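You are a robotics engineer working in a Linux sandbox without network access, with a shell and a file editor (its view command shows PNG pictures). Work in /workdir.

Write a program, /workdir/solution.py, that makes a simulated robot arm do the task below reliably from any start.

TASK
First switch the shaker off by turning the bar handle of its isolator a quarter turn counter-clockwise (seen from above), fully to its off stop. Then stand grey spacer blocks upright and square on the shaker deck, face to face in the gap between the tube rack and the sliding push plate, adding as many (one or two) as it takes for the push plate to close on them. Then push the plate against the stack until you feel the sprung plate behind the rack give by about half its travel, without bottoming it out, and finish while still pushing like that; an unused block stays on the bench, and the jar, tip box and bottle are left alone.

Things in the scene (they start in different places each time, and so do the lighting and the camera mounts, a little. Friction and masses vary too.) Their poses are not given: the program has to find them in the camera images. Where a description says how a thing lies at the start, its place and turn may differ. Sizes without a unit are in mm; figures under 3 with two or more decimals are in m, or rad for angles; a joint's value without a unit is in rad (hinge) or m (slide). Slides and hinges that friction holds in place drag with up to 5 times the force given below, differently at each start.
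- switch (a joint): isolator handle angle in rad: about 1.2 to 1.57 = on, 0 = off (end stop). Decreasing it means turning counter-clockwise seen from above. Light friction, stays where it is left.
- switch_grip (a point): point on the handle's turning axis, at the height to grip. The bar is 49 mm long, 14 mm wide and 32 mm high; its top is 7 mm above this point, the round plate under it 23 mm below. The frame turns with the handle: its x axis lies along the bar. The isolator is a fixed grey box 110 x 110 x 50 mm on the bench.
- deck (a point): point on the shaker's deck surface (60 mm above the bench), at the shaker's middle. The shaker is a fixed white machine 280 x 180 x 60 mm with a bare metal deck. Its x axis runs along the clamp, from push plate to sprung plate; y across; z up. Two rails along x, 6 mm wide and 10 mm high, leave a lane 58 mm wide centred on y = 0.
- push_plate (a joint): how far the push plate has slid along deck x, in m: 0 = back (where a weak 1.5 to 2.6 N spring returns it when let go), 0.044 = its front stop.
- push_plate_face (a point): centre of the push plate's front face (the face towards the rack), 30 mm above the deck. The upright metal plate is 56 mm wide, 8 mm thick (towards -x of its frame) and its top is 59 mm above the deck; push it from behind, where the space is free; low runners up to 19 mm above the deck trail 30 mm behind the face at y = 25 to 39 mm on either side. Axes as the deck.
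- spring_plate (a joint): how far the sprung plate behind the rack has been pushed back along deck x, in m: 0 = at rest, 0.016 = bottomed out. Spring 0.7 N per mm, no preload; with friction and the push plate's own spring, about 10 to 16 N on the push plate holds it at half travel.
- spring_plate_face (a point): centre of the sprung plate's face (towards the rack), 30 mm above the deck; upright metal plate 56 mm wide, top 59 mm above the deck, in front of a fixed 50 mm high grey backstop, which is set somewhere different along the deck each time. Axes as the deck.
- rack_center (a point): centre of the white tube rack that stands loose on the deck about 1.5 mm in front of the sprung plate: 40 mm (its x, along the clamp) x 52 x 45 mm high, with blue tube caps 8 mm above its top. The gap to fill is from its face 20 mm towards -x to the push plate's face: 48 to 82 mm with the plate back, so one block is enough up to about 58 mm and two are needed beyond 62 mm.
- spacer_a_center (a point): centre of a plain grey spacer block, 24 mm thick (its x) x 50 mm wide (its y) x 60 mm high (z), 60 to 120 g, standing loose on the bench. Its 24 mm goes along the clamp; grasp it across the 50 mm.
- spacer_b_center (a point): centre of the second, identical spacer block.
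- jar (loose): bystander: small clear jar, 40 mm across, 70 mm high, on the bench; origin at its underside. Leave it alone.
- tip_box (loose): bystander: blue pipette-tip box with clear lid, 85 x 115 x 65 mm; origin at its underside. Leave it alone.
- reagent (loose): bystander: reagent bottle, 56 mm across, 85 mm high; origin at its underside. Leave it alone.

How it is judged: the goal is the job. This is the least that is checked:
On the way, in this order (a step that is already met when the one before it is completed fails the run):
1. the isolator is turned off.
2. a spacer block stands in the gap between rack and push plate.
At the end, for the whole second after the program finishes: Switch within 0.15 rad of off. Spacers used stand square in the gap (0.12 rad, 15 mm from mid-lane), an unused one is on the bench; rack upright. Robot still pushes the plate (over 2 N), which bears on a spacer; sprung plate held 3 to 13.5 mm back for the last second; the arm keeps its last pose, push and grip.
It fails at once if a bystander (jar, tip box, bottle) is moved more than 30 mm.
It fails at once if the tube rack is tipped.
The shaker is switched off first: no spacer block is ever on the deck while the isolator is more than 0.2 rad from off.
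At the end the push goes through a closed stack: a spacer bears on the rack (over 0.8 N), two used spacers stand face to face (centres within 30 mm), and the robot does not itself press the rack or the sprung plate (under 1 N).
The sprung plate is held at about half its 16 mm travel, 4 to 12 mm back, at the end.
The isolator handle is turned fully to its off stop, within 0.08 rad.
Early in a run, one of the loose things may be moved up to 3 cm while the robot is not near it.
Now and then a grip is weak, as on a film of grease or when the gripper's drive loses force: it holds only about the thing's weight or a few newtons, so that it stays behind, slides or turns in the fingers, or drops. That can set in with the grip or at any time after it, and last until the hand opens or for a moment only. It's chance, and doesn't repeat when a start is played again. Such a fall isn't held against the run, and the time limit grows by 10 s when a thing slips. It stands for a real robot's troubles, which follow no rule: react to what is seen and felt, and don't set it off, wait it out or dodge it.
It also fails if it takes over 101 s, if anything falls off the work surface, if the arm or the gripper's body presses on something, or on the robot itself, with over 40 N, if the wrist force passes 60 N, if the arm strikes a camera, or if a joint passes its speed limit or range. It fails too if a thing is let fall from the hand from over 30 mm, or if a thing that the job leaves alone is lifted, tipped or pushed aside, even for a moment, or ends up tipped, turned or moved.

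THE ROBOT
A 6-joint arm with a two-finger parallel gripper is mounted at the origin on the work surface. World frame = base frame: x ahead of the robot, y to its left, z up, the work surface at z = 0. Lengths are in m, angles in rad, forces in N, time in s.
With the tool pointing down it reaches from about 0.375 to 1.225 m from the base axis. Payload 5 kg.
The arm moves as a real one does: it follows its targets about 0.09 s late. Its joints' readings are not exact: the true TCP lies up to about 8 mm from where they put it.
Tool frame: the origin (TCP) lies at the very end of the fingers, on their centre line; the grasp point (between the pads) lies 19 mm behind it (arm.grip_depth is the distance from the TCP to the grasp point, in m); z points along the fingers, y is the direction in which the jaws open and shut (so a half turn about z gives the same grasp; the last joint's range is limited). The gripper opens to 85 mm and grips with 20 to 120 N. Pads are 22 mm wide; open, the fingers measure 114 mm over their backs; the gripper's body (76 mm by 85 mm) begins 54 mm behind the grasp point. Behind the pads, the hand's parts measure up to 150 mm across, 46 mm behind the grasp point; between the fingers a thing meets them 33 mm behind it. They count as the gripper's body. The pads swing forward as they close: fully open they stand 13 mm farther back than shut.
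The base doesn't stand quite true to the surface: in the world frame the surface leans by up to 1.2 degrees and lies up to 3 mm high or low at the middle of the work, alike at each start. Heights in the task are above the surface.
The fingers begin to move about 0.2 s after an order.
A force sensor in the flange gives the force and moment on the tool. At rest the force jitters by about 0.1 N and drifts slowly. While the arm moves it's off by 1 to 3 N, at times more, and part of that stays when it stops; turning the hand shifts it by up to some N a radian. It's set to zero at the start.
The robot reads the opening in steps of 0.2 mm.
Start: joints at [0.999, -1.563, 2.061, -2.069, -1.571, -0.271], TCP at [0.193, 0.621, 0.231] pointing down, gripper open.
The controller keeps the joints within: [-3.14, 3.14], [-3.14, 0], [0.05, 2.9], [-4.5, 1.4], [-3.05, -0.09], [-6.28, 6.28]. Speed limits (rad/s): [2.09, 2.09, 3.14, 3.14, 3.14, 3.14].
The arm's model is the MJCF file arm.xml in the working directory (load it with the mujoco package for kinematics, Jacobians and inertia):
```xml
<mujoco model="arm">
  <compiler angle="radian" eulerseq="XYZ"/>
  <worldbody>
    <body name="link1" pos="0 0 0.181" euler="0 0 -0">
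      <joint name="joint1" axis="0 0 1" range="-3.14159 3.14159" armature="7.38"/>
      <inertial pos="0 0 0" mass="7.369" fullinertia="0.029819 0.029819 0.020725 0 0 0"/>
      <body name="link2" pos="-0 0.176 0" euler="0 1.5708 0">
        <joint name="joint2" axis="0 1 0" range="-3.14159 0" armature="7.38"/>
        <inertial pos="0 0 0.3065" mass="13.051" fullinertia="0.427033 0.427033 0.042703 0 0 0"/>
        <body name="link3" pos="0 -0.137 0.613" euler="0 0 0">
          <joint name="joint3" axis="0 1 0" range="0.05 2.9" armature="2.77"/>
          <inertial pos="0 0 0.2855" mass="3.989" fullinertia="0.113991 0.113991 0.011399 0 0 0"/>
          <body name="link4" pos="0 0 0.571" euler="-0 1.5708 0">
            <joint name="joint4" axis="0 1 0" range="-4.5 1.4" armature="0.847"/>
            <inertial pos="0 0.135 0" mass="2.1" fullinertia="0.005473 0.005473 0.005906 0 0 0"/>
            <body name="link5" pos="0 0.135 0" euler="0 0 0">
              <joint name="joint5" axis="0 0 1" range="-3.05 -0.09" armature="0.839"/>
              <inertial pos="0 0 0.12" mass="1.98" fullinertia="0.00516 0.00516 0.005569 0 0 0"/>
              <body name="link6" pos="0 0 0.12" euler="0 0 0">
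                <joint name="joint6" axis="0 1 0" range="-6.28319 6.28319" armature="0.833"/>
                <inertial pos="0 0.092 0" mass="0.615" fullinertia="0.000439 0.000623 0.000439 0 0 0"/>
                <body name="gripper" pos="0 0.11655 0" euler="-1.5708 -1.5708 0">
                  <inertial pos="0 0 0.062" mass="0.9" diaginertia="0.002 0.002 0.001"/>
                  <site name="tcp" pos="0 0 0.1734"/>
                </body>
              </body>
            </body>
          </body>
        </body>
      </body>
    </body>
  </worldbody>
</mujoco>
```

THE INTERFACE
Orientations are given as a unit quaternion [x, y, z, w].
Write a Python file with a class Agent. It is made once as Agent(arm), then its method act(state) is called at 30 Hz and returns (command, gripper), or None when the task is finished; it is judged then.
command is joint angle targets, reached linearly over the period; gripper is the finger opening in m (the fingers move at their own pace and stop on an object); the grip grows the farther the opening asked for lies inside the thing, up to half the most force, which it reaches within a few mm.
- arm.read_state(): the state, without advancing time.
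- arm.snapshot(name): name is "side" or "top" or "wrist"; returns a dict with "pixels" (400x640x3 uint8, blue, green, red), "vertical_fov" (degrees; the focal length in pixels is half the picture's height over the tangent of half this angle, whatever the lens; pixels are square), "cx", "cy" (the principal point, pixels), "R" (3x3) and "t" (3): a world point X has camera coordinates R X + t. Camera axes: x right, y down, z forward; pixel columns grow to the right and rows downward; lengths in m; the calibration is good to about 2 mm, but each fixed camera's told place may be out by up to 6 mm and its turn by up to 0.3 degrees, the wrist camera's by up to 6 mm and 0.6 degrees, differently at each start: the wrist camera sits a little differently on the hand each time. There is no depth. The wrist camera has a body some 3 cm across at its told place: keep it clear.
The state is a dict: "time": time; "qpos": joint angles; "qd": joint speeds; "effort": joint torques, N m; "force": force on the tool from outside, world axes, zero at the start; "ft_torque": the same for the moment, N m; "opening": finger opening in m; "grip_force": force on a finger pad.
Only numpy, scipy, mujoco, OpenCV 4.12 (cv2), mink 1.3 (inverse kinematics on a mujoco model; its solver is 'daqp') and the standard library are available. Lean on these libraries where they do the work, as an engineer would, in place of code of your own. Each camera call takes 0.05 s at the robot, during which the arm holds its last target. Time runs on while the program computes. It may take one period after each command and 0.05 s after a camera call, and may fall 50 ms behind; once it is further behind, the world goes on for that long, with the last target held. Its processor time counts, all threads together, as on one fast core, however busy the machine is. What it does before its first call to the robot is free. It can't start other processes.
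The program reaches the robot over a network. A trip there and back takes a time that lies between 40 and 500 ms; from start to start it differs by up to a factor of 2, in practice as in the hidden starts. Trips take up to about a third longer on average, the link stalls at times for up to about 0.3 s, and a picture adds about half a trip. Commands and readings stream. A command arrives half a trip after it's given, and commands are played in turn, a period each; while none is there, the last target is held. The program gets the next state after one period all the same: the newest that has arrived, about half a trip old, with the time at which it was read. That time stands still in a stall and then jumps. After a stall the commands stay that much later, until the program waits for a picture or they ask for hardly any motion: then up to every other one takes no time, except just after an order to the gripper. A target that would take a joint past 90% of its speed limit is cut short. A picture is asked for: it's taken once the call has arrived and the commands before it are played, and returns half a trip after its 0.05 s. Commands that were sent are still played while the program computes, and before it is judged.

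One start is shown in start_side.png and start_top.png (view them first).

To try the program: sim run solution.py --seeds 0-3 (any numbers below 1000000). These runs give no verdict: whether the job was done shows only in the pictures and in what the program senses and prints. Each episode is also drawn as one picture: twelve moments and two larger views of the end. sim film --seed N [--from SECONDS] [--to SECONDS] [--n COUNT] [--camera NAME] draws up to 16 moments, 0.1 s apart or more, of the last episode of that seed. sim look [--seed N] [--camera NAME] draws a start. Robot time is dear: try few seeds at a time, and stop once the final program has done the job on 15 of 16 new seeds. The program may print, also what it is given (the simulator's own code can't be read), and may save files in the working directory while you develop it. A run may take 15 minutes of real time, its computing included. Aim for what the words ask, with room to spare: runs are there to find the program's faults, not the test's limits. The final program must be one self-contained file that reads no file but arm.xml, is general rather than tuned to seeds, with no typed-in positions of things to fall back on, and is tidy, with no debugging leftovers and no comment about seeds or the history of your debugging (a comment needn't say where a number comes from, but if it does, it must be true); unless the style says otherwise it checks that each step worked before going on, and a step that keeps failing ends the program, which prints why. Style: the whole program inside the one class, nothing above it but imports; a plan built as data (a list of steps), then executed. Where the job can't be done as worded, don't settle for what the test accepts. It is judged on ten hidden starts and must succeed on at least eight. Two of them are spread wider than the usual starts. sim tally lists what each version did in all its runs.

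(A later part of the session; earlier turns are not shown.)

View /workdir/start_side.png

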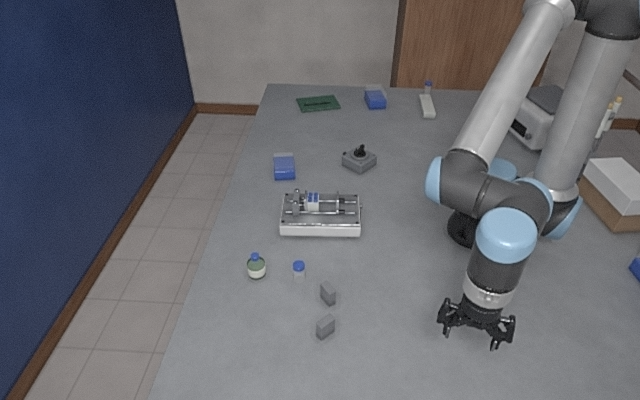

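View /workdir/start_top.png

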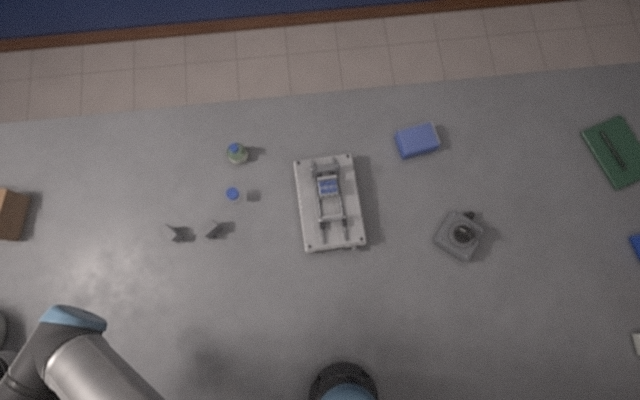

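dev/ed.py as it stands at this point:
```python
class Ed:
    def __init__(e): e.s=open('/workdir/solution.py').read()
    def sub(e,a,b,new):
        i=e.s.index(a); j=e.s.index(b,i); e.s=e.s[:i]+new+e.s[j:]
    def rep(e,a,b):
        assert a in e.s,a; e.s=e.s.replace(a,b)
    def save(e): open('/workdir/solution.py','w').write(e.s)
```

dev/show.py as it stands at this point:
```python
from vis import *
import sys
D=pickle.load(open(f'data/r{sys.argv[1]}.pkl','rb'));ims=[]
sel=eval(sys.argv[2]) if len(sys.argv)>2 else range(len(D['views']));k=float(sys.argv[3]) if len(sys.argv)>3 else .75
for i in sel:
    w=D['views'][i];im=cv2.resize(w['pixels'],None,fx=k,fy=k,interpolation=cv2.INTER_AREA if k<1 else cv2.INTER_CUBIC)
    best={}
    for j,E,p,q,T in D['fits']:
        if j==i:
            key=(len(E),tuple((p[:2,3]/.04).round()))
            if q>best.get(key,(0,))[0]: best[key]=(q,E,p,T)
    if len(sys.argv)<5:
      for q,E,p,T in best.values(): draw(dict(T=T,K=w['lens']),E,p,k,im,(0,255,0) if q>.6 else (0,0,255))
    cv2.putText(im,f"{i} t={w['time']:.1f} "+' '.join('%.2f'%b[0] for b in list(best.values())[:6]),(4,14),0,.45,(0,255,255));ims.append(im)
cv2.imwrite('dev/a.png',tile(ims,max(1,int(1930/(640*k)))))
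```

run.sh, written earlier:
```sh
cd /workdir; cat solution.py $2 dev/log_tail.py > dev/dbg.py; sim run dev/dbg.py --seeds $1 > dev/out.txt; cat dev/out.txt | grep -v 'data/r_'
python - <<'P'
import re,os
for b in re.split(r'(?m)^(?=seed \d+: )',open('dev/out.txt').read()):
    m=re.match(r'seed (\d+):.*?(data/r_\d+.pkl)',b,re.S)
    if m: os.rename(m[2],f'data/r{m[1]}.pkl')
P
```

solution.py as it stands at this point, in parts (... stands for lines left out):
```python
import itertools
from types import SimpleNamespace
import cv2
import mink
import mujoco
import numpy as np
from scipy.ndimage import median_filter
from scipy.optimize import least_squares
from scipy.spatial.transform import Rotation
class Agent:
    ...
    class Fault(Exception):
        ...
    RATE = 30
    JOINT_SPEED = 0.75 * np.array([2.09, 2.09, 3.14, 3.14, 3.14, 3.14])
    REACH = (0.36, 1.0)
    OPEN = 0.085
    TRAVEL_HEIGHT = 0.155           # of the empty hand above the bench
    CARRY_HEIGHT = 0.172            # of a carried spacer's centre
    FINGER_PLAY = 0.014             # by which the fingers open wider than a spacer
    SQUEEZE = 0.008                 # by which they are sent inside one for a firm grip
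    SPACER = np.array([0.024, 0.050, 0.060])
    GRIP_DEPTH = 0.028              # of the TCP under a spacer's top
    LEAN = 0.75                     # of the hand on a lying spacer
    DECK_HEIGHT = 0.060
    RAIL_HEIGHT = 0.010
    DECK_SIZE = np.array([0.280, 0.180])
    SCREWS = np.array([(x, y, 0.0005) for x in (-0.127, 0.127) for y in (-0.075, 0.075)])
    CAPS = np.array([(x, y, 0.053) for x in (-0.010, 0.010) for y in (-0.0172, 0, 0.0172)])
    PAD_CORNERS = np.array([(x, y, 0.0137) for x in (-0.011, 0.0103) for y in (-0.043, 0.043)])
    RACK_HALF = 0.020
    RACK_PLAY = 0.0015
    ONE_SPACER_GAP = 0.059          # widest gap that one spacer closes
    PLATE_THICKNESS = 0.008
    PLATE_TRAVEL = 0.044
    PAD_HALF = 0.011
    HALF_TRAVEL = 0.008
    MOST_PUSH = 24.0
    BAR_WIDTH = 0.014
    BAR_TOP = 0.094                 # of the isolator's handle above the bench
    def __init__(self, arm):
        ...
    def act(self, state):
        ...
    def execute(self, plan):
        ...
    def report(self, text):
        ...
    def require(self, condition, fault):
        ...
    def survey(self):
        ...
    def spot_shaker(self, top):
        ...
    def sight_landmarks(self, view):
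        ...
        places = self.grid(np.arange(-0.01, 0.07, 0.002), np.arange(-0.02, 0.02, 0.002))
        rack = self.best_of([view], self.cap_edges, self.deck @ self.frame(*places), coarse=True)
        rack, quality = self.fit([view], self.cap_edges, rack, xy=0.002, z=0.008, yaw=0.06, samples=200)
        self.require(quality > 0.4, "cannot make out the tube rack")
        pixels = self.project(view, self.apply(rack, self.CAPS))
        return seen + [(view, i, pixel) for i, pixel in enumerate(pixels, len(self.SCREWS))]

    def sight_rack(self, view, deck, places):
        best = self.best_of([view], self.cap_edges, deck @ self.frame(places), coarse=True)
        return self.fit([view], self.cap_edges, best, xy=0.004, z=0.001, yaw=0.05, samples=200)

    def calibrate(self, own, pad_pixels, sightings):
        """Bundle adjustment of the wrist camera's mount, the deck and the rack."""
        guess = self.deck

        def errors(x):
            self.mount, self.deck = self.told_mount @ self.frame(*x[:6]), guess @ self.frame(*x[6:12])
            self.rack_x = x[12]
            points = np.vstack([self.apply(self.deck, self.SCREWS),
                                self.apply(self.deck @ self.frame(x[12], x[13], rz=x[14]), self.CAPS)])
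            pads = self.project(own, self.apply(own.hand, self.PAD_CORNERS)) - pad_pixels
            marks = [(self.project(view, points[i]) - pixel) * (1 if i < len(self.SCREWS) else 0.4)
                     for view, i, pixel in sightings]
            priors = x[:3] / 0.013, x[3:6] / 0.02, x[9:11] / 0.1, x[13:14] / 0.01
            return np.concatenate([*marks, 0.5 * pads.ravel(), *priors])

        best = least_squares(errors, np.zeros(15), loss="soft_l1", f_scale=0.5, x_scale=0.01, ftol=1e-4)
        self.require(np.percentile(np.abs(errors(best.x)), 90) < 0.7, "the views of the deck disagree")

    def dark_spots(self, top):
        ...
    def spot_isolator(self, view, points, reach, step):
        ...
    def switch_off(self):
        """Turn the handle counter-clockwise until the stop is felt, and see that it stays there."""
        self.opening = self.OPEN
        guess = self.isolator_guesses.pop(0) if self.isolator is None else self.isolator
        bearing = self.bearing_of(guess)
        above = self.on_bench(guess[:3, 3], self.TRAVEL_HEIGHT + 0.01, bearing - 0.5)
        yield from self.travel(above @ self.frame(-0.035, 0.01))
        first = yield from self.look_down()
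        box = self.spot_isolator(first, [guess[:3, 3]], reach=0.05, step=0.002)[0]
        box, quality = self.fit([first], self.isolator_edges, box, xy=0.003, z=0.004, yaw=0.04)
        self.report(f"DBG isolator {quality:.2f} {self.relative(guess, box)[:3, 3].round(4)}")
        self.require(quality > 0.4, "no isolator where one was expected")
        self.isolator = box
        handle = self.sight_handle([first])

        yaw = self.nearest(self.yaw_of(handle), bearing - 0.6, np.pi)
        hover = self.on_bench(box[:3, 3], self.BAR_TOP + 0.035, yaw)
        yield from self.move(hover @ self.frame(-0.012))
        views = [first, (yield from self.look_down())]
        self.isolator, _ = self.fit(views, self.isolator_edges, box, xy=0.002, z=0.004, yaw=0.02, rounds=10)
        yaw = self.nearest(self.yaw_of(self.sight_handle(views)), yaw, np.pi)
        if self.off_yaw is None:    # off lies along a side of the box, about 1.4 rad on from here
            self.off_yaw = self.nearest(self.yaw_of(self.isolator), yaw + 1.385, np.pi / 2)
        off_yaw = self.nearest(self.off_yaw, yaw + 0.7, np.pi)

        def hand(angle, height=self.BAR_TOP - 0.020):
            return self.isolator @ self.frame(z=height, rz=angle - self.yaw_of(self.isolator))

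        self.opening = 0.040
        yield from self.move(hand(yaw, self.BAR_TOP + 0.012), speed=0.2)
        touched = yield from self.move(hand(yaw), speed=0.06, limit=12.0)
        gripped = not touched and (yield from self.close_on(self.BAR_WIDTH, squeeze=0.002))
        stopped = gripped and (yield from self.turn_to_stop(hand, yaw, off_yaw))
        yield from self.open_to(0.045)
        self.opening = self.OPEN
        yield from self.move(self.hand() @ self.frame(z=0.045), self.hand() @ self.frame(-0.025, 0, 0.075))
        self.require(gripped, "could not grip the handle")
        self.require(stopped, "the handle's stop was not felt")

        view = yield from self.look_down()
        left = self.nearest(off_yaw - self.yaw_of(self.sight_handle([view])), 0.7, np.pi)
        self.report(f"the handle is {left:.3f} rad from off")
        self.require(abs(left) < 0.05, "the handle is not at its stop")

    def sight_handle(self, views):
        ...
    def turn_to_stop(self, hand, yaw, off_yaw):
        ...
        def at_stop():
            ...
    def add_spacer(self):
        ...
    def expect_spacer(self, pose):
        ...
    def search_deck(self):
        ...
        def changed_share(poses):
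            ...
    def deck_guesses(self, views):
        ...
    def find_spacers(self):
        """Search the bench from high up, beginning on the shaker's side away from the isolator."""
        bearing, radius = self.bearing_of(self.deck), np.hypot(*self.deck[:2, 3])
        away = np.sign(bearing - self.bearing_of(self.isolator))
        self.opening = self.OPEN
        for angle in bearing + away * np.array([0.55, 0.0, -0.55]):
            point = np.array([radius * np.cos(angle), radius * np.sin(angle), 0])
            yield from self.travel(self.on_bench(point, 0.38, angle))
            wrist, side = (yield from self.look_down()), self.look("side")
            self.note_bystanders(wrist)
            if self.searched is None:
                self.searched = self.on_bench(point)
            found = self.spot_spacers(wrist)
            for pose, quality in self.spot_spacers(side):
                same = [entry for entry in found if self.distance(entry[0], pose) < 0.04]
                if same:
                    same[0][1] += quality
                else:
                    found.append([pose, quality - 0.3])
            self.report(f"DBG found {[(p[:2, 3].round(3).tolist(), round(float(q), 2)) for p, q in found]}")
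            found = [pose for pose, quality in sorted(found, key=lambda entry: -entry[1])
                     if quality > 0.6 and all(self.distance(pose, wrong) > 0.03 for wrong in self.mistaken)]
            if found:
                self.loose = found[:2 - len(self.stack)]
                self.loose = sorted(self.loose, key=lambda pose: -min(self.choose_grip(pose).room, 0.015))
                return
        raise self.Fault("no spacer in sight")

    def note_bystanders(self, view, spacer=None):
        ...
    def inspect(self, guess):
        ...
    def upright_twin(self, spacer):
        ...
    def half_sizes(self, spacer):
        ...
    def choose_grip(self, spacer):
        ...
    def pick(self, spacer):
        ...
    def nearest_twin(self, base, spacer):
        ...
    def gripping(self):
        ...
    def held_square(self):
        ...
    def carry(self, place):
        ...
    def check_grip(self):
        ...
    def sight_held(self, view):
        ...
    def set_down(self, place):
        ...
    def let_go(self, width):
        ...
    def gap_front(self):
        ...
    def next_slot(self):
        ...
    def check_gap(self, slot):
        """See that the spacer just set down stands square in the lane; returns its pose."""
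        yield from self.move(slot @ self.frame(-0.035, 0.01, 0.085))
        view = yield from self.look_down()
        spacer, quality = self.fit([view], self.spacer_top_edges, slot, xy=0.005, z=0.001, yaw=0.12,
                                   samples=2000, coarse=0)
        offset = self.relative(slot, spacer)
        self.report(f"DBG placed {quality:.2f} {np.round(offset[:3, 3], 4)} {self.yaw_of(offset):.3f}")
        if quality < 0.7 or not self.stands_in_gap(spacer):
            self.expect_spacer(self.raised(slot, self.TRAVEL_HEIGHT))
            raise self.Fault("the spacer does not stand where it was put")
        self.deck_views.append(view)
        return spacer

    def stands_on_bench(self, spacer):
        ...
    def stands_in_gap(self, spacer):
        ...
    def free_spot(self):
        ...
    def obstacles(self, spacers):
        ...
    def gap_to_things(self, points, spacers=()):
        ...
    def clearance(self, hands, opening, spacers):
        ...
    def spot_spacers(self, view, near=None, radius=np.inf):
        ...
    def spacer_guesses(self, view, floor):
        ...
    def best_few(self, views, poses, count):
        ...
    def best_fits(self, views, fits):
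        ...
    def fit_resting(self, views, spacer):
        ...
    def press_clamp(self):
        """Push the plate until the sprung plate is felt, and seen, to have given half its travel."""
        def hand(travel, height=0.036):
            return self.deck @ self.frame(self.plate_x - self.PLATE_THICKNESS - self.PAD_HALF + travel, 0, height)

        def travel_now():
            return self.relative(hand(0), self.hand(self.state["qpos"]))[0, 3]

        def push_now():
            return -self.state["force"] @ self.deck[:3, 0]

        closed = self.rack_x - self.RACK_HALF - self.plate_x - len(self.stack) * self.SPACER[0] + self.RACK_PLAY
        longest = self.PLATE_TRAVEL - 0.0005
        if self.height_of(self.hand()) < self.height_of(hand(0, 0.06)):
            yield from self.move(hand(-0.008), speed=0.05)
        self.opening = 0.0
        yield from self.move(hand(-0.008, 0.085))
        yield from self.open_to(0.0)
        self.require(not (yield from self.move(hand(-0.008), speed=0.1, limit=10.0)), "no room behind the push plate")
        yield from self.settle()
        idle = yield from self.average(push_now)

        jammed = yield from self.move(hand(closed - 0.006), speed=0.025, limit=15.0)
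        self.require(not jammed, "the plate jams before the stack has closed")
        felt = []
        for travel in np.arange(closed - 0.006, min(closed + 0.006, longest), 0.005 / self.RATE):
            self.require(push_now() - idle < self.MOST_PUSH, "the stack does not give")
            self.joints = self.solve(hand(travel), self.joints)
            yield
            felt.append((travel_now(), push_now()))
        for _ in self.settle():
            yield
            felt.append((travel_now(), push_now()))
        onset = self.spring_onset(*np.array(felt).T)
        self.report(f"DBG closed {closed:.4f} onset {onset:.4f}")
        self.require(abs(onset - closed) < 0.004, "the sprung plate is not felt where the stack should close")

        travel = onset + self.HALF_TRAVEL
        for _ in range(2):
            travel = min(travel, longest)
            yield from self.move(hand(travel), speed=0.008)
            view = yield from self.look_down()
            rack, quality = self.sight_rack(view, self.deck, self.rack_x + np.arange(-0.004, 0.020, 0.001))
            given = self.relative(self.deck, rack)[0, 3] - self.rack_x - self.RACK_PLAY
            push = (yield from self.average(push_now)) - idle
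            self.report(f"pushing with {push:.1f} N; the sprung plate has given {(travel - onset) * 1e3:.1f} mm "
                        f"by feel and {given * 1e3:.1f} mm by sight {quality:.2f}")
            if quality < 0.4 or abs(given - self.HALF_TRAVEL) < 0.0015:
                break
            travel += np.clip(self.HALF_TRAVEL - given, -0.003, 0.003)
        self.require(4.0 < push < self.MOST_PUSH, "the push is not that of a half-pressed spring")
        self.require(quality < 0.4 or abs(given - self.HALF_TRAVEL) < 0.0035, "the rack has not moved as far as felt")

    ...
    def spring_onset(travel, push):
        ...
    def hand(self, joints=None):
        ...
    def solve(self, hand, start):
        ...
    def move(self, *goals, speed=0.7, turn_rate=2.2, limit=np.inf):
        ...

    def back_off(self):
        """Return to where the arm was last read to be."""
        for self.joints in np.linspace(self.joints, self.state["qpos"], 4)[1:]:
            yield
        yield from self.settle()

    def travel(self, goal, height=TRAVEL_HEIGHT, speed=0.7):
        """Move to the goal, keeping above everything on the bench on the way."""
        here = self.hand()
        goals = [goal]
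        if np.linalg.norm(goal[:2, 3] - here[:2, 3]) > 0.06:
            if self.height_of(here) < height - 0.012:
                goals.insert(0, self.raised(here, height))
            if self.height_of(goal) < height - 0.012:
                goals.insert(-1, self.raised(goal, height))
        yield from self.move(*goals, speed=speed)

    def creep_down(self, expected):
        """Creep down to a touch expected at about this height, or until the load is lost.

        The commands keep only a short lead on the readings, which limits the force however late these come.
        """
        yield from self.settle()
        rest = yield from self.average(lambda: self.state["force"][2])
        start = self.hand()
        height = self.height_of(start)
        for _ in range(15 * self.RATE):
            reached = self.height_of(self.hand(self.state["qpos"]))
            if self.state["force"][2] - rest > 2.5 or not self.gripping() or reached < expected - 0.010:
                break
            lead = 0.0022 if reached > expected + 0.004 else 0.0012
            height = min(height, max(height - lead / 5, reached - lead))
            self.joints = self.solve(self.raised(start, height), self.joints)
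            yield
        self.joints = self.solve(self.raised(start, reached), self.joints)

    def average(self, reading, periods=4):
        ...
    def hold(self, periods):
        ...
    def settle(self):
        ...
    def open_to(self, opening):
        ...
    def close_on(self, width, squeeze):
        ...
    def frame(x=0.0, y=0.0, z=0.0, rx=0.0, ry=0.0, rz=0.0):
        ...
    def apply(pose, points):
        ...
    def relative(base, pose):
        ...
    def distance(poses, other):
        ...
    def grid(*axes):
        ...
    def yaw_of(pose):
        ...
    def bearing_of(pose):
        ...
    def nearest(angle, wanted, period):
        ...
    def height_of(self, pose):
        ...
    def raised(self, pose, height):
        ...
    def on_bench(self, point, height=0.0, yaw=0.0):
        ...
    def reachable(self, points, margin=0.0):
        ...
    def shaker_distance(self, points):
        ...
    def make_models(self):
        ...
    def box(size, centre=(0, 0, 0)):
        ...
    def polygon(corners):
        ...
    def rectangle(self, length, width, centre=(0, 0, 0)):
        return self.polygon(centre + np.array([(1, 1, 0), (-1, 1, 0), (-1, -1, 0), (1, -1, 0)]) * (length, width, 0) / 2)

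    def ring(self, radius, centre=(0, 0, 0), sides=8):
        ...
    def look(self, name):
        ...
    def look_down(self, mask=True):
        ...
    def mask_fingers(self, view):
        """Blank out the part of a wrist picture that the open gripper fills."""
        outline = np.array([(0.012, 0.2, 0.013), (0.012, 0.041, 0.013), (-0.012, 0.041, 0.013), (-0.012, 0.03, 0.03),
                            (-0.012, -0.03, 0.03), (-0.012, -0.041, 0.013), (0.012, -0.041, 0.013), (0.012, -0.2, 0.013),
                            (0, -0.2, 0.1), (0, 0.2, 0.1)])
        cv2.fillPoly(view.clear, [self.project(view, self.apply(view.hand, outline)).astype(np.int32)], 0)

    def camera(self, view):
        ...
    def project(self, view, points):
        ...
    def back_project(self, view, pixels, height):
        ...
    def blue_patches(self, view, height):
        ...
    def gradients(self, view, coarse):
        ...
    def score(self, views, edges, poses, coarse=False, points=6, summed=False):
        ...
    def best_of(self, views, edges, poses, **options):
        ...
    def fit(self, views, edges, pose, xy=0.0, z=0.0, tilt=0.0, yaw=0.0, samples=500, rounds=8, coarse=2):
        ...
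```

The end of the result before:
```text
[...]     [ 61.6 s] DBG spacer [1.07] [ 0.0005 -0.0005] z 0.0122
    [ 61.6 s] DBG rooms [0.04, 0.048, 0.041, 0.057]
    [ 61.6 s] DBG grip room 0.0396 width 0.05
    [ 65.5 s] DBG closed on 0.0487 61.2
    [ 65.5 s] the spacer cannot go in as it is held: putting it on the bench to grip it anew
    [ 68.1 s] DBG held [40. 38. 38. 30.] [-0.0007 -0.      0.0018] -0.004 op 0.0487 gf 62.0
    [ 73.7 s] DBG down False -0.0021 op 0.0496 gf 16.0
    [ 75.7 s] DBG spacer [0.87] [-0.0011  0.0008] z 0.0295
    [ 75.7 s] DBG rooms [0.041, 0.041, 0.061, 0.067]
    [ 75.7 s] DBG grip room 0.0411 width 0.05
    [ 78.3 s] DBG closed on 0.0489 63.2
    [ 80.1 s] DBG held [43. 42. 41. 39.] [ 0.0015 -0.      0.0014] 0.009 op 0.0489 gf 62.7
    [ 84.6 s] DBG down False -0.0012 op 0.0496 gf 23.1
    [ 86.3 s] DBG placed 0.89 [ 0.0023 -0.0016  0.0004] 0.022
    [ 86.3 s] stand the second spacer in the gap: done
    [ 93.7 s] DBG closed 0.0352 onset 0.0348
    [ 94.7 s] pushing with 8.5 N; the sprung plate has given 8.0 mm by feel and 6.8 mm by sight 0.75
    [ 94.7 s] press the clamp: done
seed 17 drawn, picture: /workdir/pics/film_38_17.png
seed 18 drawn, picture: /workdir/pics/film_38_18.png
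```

```bash
cd /workdir && cp solution.py dev/solution_dbg.py && cat > dev/e.py <<'E'
from ed import Ed
import re
e=Ed()
e.s=re.sub(r'(?m)^ *self\.report\(f"DBG.*\n','',e.s)
e.rep('''        offset = self.relative(slot, spacer)
''','')
e.rep(' by sight {quality:.2f}")',' by sight")')
e.sub('    def sight_rack(','    def calibrate(','')
e.rep('''            rack, quality = self.sight_rack(view, self.deck, self.rack_x + np.arange(-0.004, 0.020, 0.001))
            given = self.relative(self.deck, rack)[0, 3] - self.rack_x - self.RACK_PLAY
            push = (yield from self.average(push_now)) - idle
            self.report(f"pushing with {push:.1f} N; the sprung plate has given {(travel - onset) * 1e3:.1f} mm "
                        f"by feel and {given * 1e3:.1f} mm by sight")
            if quality < 0.4 or abs(given - self.HALF_TRAVEL) < 0.0015:
                break
            travel += np.clip(self.HALF_TRAVEL - given, -0.003, 0.003)
''','''            given = self.sight_give(view)
            push = (yield from self.average(push_now)) - idle
            self.report(f"pushing with {push:.1f} N; the sprung plate has given {(travel - onset) * 1e3:.1f} mm by feel"
                        + ("" if given is None else f" and {given * 1e3:.1f} mm by sight"))
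            short = self.HALF_TRAVEL - (travel - onset if given is None else given)
            if abs(short) < 0.0015:
                break
            travel += np.clip(short, -0.003, 0.003)
''')
e.rep('''        self.require(quality < 0.4 or abs(given - self.HALF_TRAVEL) < 0.0035, "the rack has not moved as far as felt")
''','''        self.require(abs(short) < 0.0035, "the sprung plate is not at half its travel")

    def sight_give(self, view):
        """How far the rack is seen to have pressed the sprung plate back; None if it cannot be made out."""
        places = self.deck @ self.frame(self.rack_x + np.arange(-0.004, 0.020, 0.001))
        rack = self.best_of([view], self.cap_edges, places, coarse=True)
        rack, quality = self.fit([view], self.cap_edges, rack, xy=0.004, z=0.001, yaw=0.05, samples=200)
        return self.relative(self.deck, rack)[0, 3] - self.rack_x - self.RACK_PLAY if quality > 0.4 else None
''')
e.sub('    def travel(self','    def creep_down','''    def travel(self, goal):
        """Move to the goal, keeping above everything on the bench on the way."""
        here = self.hand()
        goals = [goal]
        if self.distance(goal, here) > 0.06:
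            if self.height_of(here) < self.TRAVEL_HEIGHT - 0.012:
                goals.insert(0, self.raised(here, self.TRAVEL_HEIGHT))
            if self.height_of(goal) < self.TRAVEL_HEIGHT - 0.012:
                goals.insert(-1, self.raised(goal, self.TRAVEL_HEIGHT))
        yield from self.move(*goals)

''')
e.rep('''        return self.polygon(centre + np.array([(1, 1, 0), (-1, 1, 0), (-1, -1, 0), (1, -1, 0)]) * (length, width, 0) / 2)
''','''        corners = np.array([(1, 1, 0), (-1, 1, 0), (-1, -1, 0), (1, -1, 0)])
        return self.polygon(centre + corners * (length, width, 0) / 2)
''')
e.sub('''        outline = np.array([(0.012, 0.2''','''        cv2.fillPoly''','''        half = np.array([(-0.012, 0.03, 0.03), (-0.012, 0.041, 0.013), (0.012, 0.041, 0.013), (0.012, 0.2, 0.013),
                         (0, 0.2, 0.1)])
        outline = np.vstack([half, half[::-1] * (1, -1, 1)])
''')
e.rep('''            self.loose = found[:2 - len(self.stack)]
                self.loose = sorted(''','''            self.loose = found[:2 - len(self.stack)]    # set first, as each is in the way of the other
                self.loose = sorted(''')
e.rep('''        guess = self.isolator_guesses.pop(0) if self.isolator is None else self.isolator
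''','''        self.require(self.isolator is not None or self.isolator_guesses, "no isolator in sight")
        guess = self.isolator_guesses.pop(0) if self.isolator is None else self.isolator
''')
e.save()
E
(cd dev && python e.py); awk 'length>120{print FILENAME": "FNR": "length}' solution.py; grep -n 'DBG\|seed' solution.py; python - <<'E'
import re,ast
s=open('/workdir/solution.py').read(); t=ast.parse(s)
names=set(re.findall(r'(?m)^    ([A-Z_]+) =',s))|set(re.findall(r'def (\w+)',s))|set(re.findall(r'self\.(\w+) =',s))
print([n for n in names if len(re.findall(r'\b'+n+r'\b',s))<2])
for f in ast.walk(t):
    if isinstance(f,ast.FunctionDef):
        st={n.id for n in ast.walk(f) if isinstance(n,ast.Name) and isinstance(n.ctx,ast.Store)}|{a.arg for a in f.args.args}
        ld={n.id for n in ast.walk(f) if isinstance(n,ast.Name) and isinstance(n.ctx,ast.Load)}
        if st-ld-{'_','self'}: print(f.name,st-ld)
E
grep -n 'itertools\|median_filter\|SimpleNamespace' solution.py | head -20; sim run solution.py --seeds 100-103
```

```text
['__init__', 'act']
1:import itertools
2:from types import SimpleNamespace
8:from scipy.ndimage import median_filter
385:        for view, on_rails in itertools.product(views, (False, True)):
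481:            grips.append(SimpleNamespace(hand=hand, width=width, room=room))
792:        return travel[np.flatnonzero(median_filter(push, 7) < drag + 1.2)[-1]]
1015:        for along, first, second in itertools.product(range(3), (-1, 1), (-1, 1)):
1043:        view = SimpleNamespace(name=name, pixels=pixels, told=told, gradients={},
seed 100: ran (58.18 s, 0.47 s of it while the program computed)
  peaks (forces smoothed over 0.04 s; joint_speed as a share of its limit): {'wrist_N': 13.35, 'joint_speed': 0.72}
  printed:
    [  4.7 s] the gap is 82.0 mm and takes 2 spacer(s)
    [  4.7 s] survey the shaker: done
    [ 14.6 s] the handle is -0.022 rad from off
    [ 14.6 s] switch the isolator off: done
    [ 30.9 s] stand the first spacer in the gap: done
    [ 36.6 s] stand the second spacer in the gap: the spacer slipped out of the fingers
    [ 48.4 s] stand the second spacer in the gap: done
    [ 56.8 s] pushing with 9.8 N; the sprung plate has given 8.0 mm by feel and 7.1 mm by sight
    [ 56.8 s] press the clamp: done
seed 101: ran (55.55 s, 0.47 s of it while the program computed)
  peaks (forces smoothed over 0.04 s; joint_speed as a share of its limit): {'wrist_N': 14.53, 'joint_speed': 0.72}
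  printed:
    [  5.1 s] the gap is 59.1 mm and takes 2 spacer(s)
    [  5.1 s] survey the shaker: done
    [ 15.4 s] the handle is -0.015 rad from off
    [ 15.4 s] switch the isolator off: done
    [ 32.9 s] stand the first spacer in the gap: done
    [ 46.4 s] stand the second spacer in the gap: done
    [ 53.1 s] pushing with 8.9 N; the sprung plate has given 8.0 mm by feel and 6.2 mm by sight
    [ 54.1 s] pushing with 10.4 N; the sprung plate has given 9.8 mm by feel and 8.0 mm by sight
    [ 54.1 s] press the clamp: done
seed 102: ran (60.75 s, 0.53 s of it while the program computed)
  peaks (forces smoothed over 0.04 s; joint_speed as a share of its limit): {'wrist_N': 17.83, 'joint_speed': 0.72}
  printed:
    [  5.1 s] the gap is 72.4 mm and takes 2 spacer(s)
    [  5.1 s] survey the shaker: done
    [ 15.5 s] the handle is -0.005 rad from off
    [ 15.5 s] switch the isolator off: done
    [ 32.3 s] stand the first spacer in the gap: done
    [ 38.4 s] stand the second spacer in the gap: the spacer slipped out of the fingers
    [ 51.5 s] stand the second spacer in the gap: done
    [ 59.3 s] pushing with 9.9 N; the sprung plate has given 8.0 mm by feel and 7.0 mm by sight
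    [ 59.3 s] press the clamp: done
seed 103: ran (55.97 s, 0.57 s of it while the program computed)
  peaks (forces smoothed over 0.04 s; joint_speed as a share of its limit): {'wrist_N': 15.05, 'joint_speed': 0.74}
  printed:
    [  5.1 s] the gap is 78.4 mm and takes 2 spacer(s)
    [  5.1 s] survey the shaker: done
    [ 15.3 s] the handle is 0.017 rad from off
    [ 15.3 s] switch the isolator off: done
    [ 32.0 s] stand the first spacer in the gap: done
    [ 46.1 s] stand the second spacer in the gap: done
    [ 54.6 s] pushing with 10.2 N; the sprung plate has given 8.0 mm by feel and 7.6 mm by sight
    [ 54.6 s] press the clamp: done
seed 100 drawn, picture: /workdir/pics/film_42_100.png
seed 101 drawn, picture: /workdir/pics/film_42_101.png
seed 102 drawn, picture: /workdir/pics/film_42_102.png
seed 103 drawn, picture: /workdir/pics/film_42_103.png
4 run
```

```bash
cd /workdir && cat > dev/ends.py <<'E'
import sys,glob,cv2,numpy as np,os
ims=[]
for s in sys.argv[1:]:
    f=max(glob.glob(f'/workdir/pics/film_*_{s}.png'),key=os.path.getmtime); im=cv2.imread(f)
    t=np.hstack([im[675:,:600],im[675:,750:1100]]); cv2.putText(t,s,(5,40),0,1,(0,255,0),2); ims.append(t)
cv2.imwrite('/workdir/dev/a.png',np.vstack([np.hstack(ims[i:i+2]) for i in range(0,len(ims),2)]))
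E
python dev/ends.py 100 101 102 103
```

View /workdir/dev/a.png

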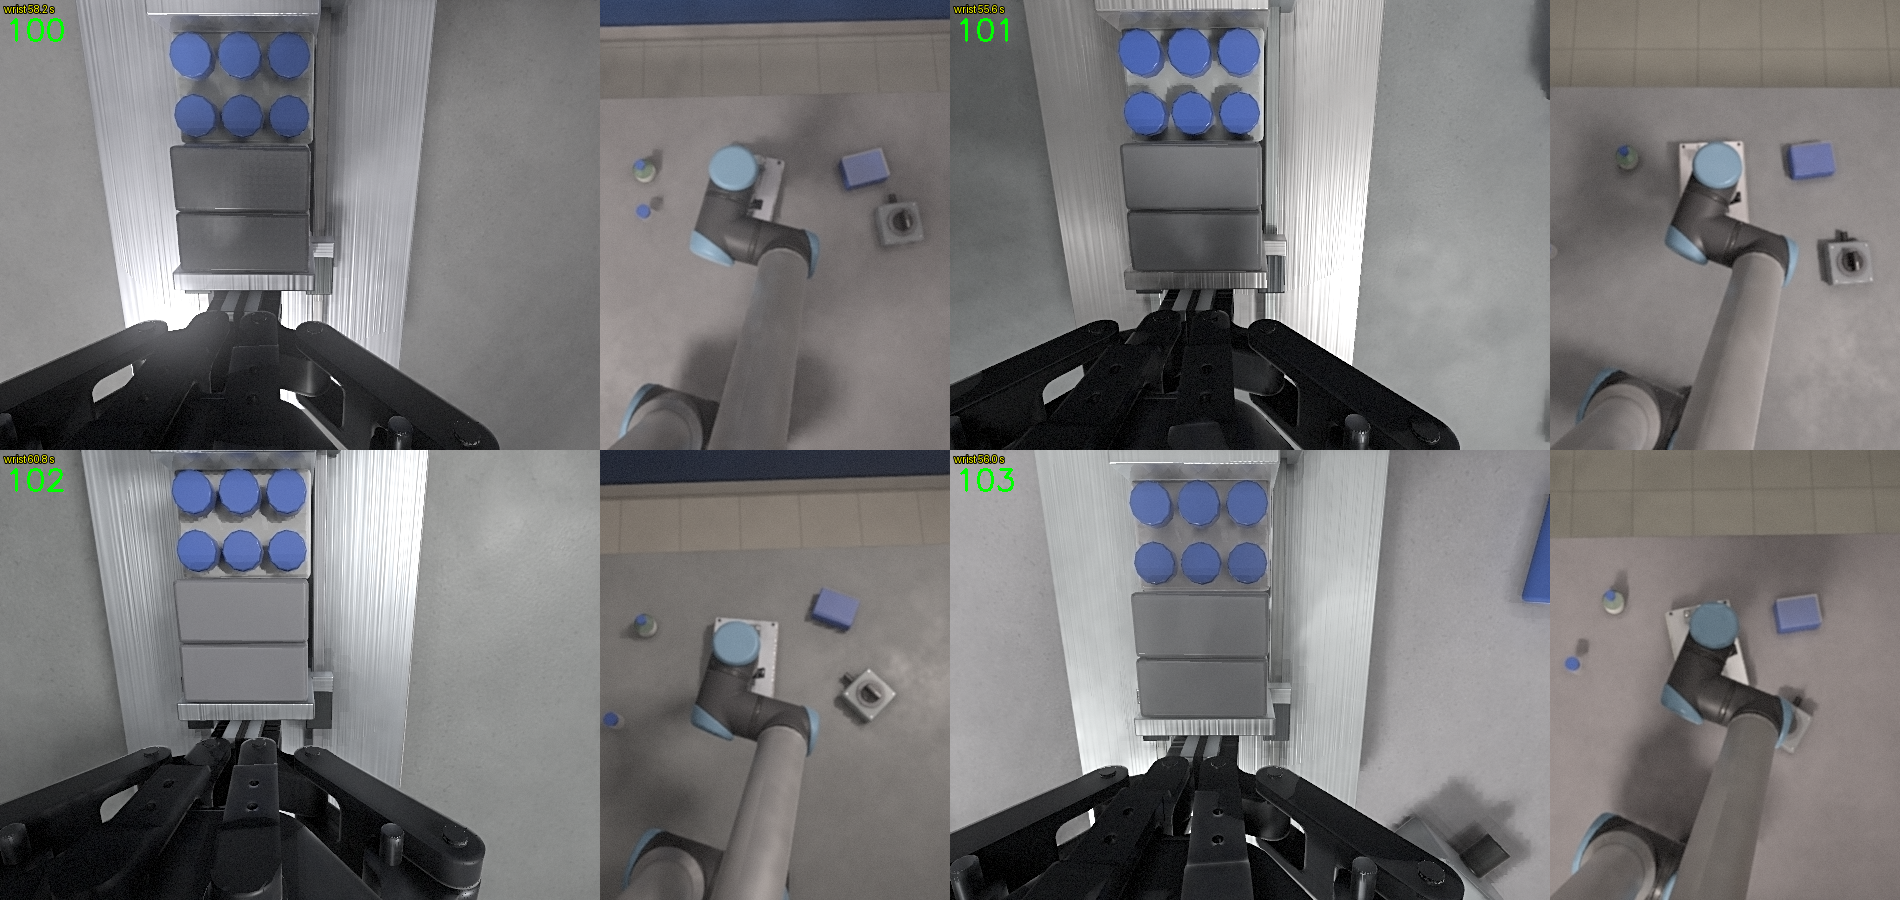

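```bash
cd /workdir && sim run solution.py --seeds 104-109 | grep -v 'printed:\|survey the shaker: done\|drawn'; python dev/ends.py 104 105 106 107 108 109
```

View /workdir/dev/a.png

```text
seed 104: ran (53.16 s, 0.54 s of it while the program computed)
  peaks (forces smoothed over 0.04 s; joint_speed as a share of its limit): {'wrist_N': 14.04, 'joint_speed': 0.71}
    [  5.0 s] the gap is 61.8 mm and takes 2 spacer(s)
    [ 14.8 s] the handle is -0.011 rad from off
    [ 14.8 s] switch the isolator off: done
    [ 31.5 s] stand the first spacer in the gap: done
    [ 44.6 s] stand the second spacer in the gap: done
    [ 51.7 s] pushing with 9.1 N; the sprung plate has given 8.0 mm by feel and 7.9 mm by sight
    [ 51.7 s] press the clamp: done
seed 105: ran (7.05 s, 0.34 s of it while the program computed)
  peaks (forces smoothed over 0.04 s; joint_speed as a share of its limit): {'wrist_N': 1.72, 'joint_speed': 0.69}
    [  5.1 s] survey the shaker: the views of the deck disagree
    [  5.2 s] survey the shaker: no shaker in sight
    [  5.2 s] giving up: could not survey the shaker in 2 tries
seed 106: ran (37.18 s, 0.52 s of it while the program computed)
  peaks (forces smoothed over 0.04 s; joint_speed as a share of its limit): {'wrist_N': 9.24, 'joint_speed': 0.71}
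    [  5.1 s] the gap is 81.1 mm and takes 2 spacer(s)
    [ 15.0 s] the handle is 0.063 rad from off
    [ 15.0 s] switch the isolator off: the handle is not at its stop
    [ 22.1 s] the handle is 0.064 rad from off
    [ 22.1 s] switch the isolator off: the handle is not at its stop
    [ 28.9 s] the handle is 0.063 rad from off
    [ 28.9 s] switch the isolator off: the handle is not at its stop
    [ 35.8 s] the handle is 0.070 rad from off
    [ 35.8 s] switch the isolator off: the handle is not at its stop
    [ 35.8 s] giving up: could not switch the isolator off in 4 tries
seed 107: ran (53.01 s, 0.47 s of it while the program computed)
  peaks (forces smoothed over 0.04 s; joint_speed as a share of its limit): {'wrist_N': 12.49, 'joint_speed': 0.73}
    [  5.0 s] the gap is 65.0 mm and takes 2 spacer(s)
    [ 15.1 s] the handle is -0.011 rad from off
    [ 15.1 s] switch the isolator off: done
    [ 31.4 s] stand the first spacer in the gap: done
    [ 44.3 s] stand the second spacer in the gap: done
    [ 51.6 s] pushing with 9.5 N; the sprung plate has given 8.0 mm by feel and 7.6 mm by sight
    [ 51.6 s] press the clamp: done
seed 108: ran (41.07 s, 0.66 s of it while the program computed)
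  peaks (forces smoothed over 0.04 s; joint_speed as a share of its limit): {'wrist_N': 15.05, 'joint_speed': 0.71}
    [  4.9 s] the gap is 56.8 mm and takes 1 spacer(s)
    [ 15.3 s] the handle is -0.007 rad from off
    [ 15.3 s] switch the isolator off: done
    [ 31.4 s] stand the first spacer in the gap: done
    [ 39.7 s] pushing with 9.2 N; the sprung plate has given 8.0 mm by feel and 6.6 mm by sight
    [ 39.7 s] press the clamp: done
seed 109: ran (53.73 s, 0.49 s of it while the program computed)
  peaks (forces smoothed over 0.04 s; joint_speed as a share of its limit): {'wrist_N': 16.66, 'joint_speed': 0.72}
    [  5.0 s] the gap is 69.0 mm and takes 2 spacer(s)
    [ 15.4 s] the handle is 0.025 rad from off
    [ 15.4 s] switch the isolator off: done
    [ 31.0 s] stand the first spacer in the gap: done
    [ 44.7 s] stand the second spacer in the gap: done
    [ 52.3 s] pushing with 8.9 N; the sprung plate has given 8.0 mm by feel and 7.6 mm by sight
    [ 52.3 s] press the clamp: done
6 run
```

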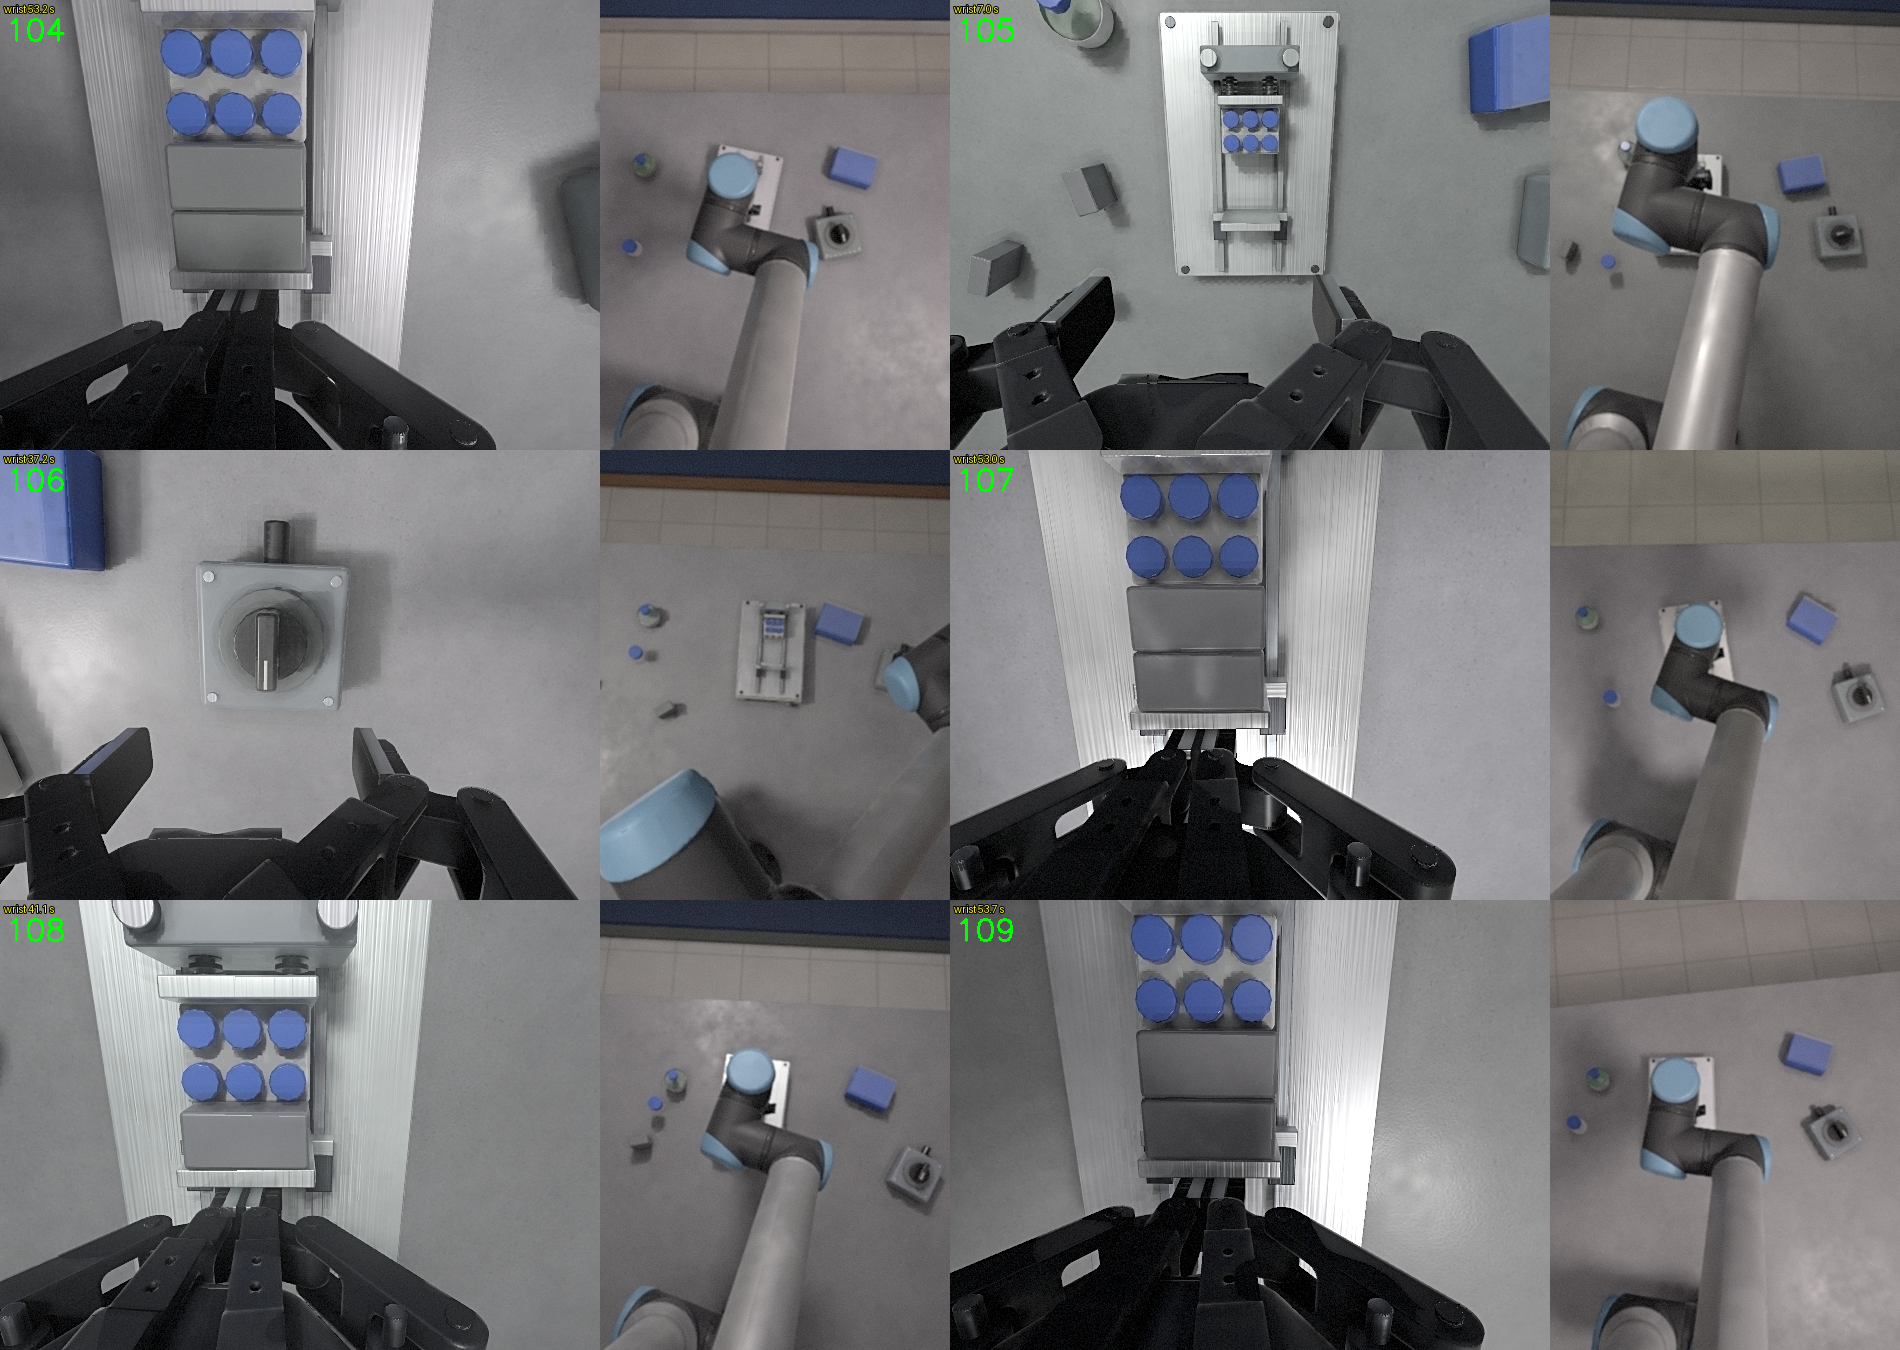

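```bash
cd /workdir && cat > dev/stop.py <<'E'


_P = Agent
class Agent(_P):
    def act(s, st):
        return None if st['time'] > 15.6 else super().act(st)
    def calibrate(s,*a):
        import pickle; pickle.dump((s.mount,s.deck,a[1],[(v.time,i,p) for v,i,p in a[2]]),open(f'data/cal_{len(a[2])}_{int(s.deck[0,3]*100)}.pkl','wb')); return super().calibrate(*a)
E
bash dev/run.sh 105,106 dev/stop.py; ls -t data | head; python dev/show.py 105 "[2,3]" 1.5; cp dev/a.png dev/b.png; python dev/show.py 106 "[4,5,6]" 1; python -c "
import cv2,numpy as np
a,b=cv2.imread('dev/b.png'),cv2.imread('dev/a.png');print(a.shape,b.shape);cv2.imwrite('dev/a.png',np.vstack([a,b]))"
```

View /workdir/dev/a.png

```text
seed 105: ran (6.82 s, 0.11 s of it while the program computed)
  peaks (forces smoothed over 0.04 s; joint_speed as a share of its limit): {'wrist_N': 4.45, 'joint_speed': 0.7}
  printed:
    [  4.9 s] survey the shaker: the views of the deck disagree
    [  5.0 s] survey the shaker: no shaker in sight
    [  5.0 s] giving up: could not survey the shaker in 2 tries
seed 106: ran (17.01 s, 0.35 s of it while the program computed)
  peaks (forces smoothed over 0.04 s; joint_speed as a share of its limit): {'wrist_N': 5.91, 'joint_speed': 0.71}
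  printed:
    [  5.1 s] the gap is 81.4 mm and takes 2 spacer(s)
    [  5.1 s] survey the shaker: done
    [ 14.9 s] the handle is 0.068 rad from off
    [ 14.9 s] switch the isolator off: the handle is not at its stop
seed 105 drawn, picture: /workdir/pics/film_50_105.png
seed 106 drawn, picture: /workdir/pics/film_50_106.png
2 run
r106.pkl
r105.pkl
cal_20_60.pkl
cal_20_58.pkl
cal_10_59.pkl
cal_10_58.pkl
r18.pkl
r17.pkl
r16.pkl
r15.pkl
(600, 1920, 3) (400, 1920, 3)
```

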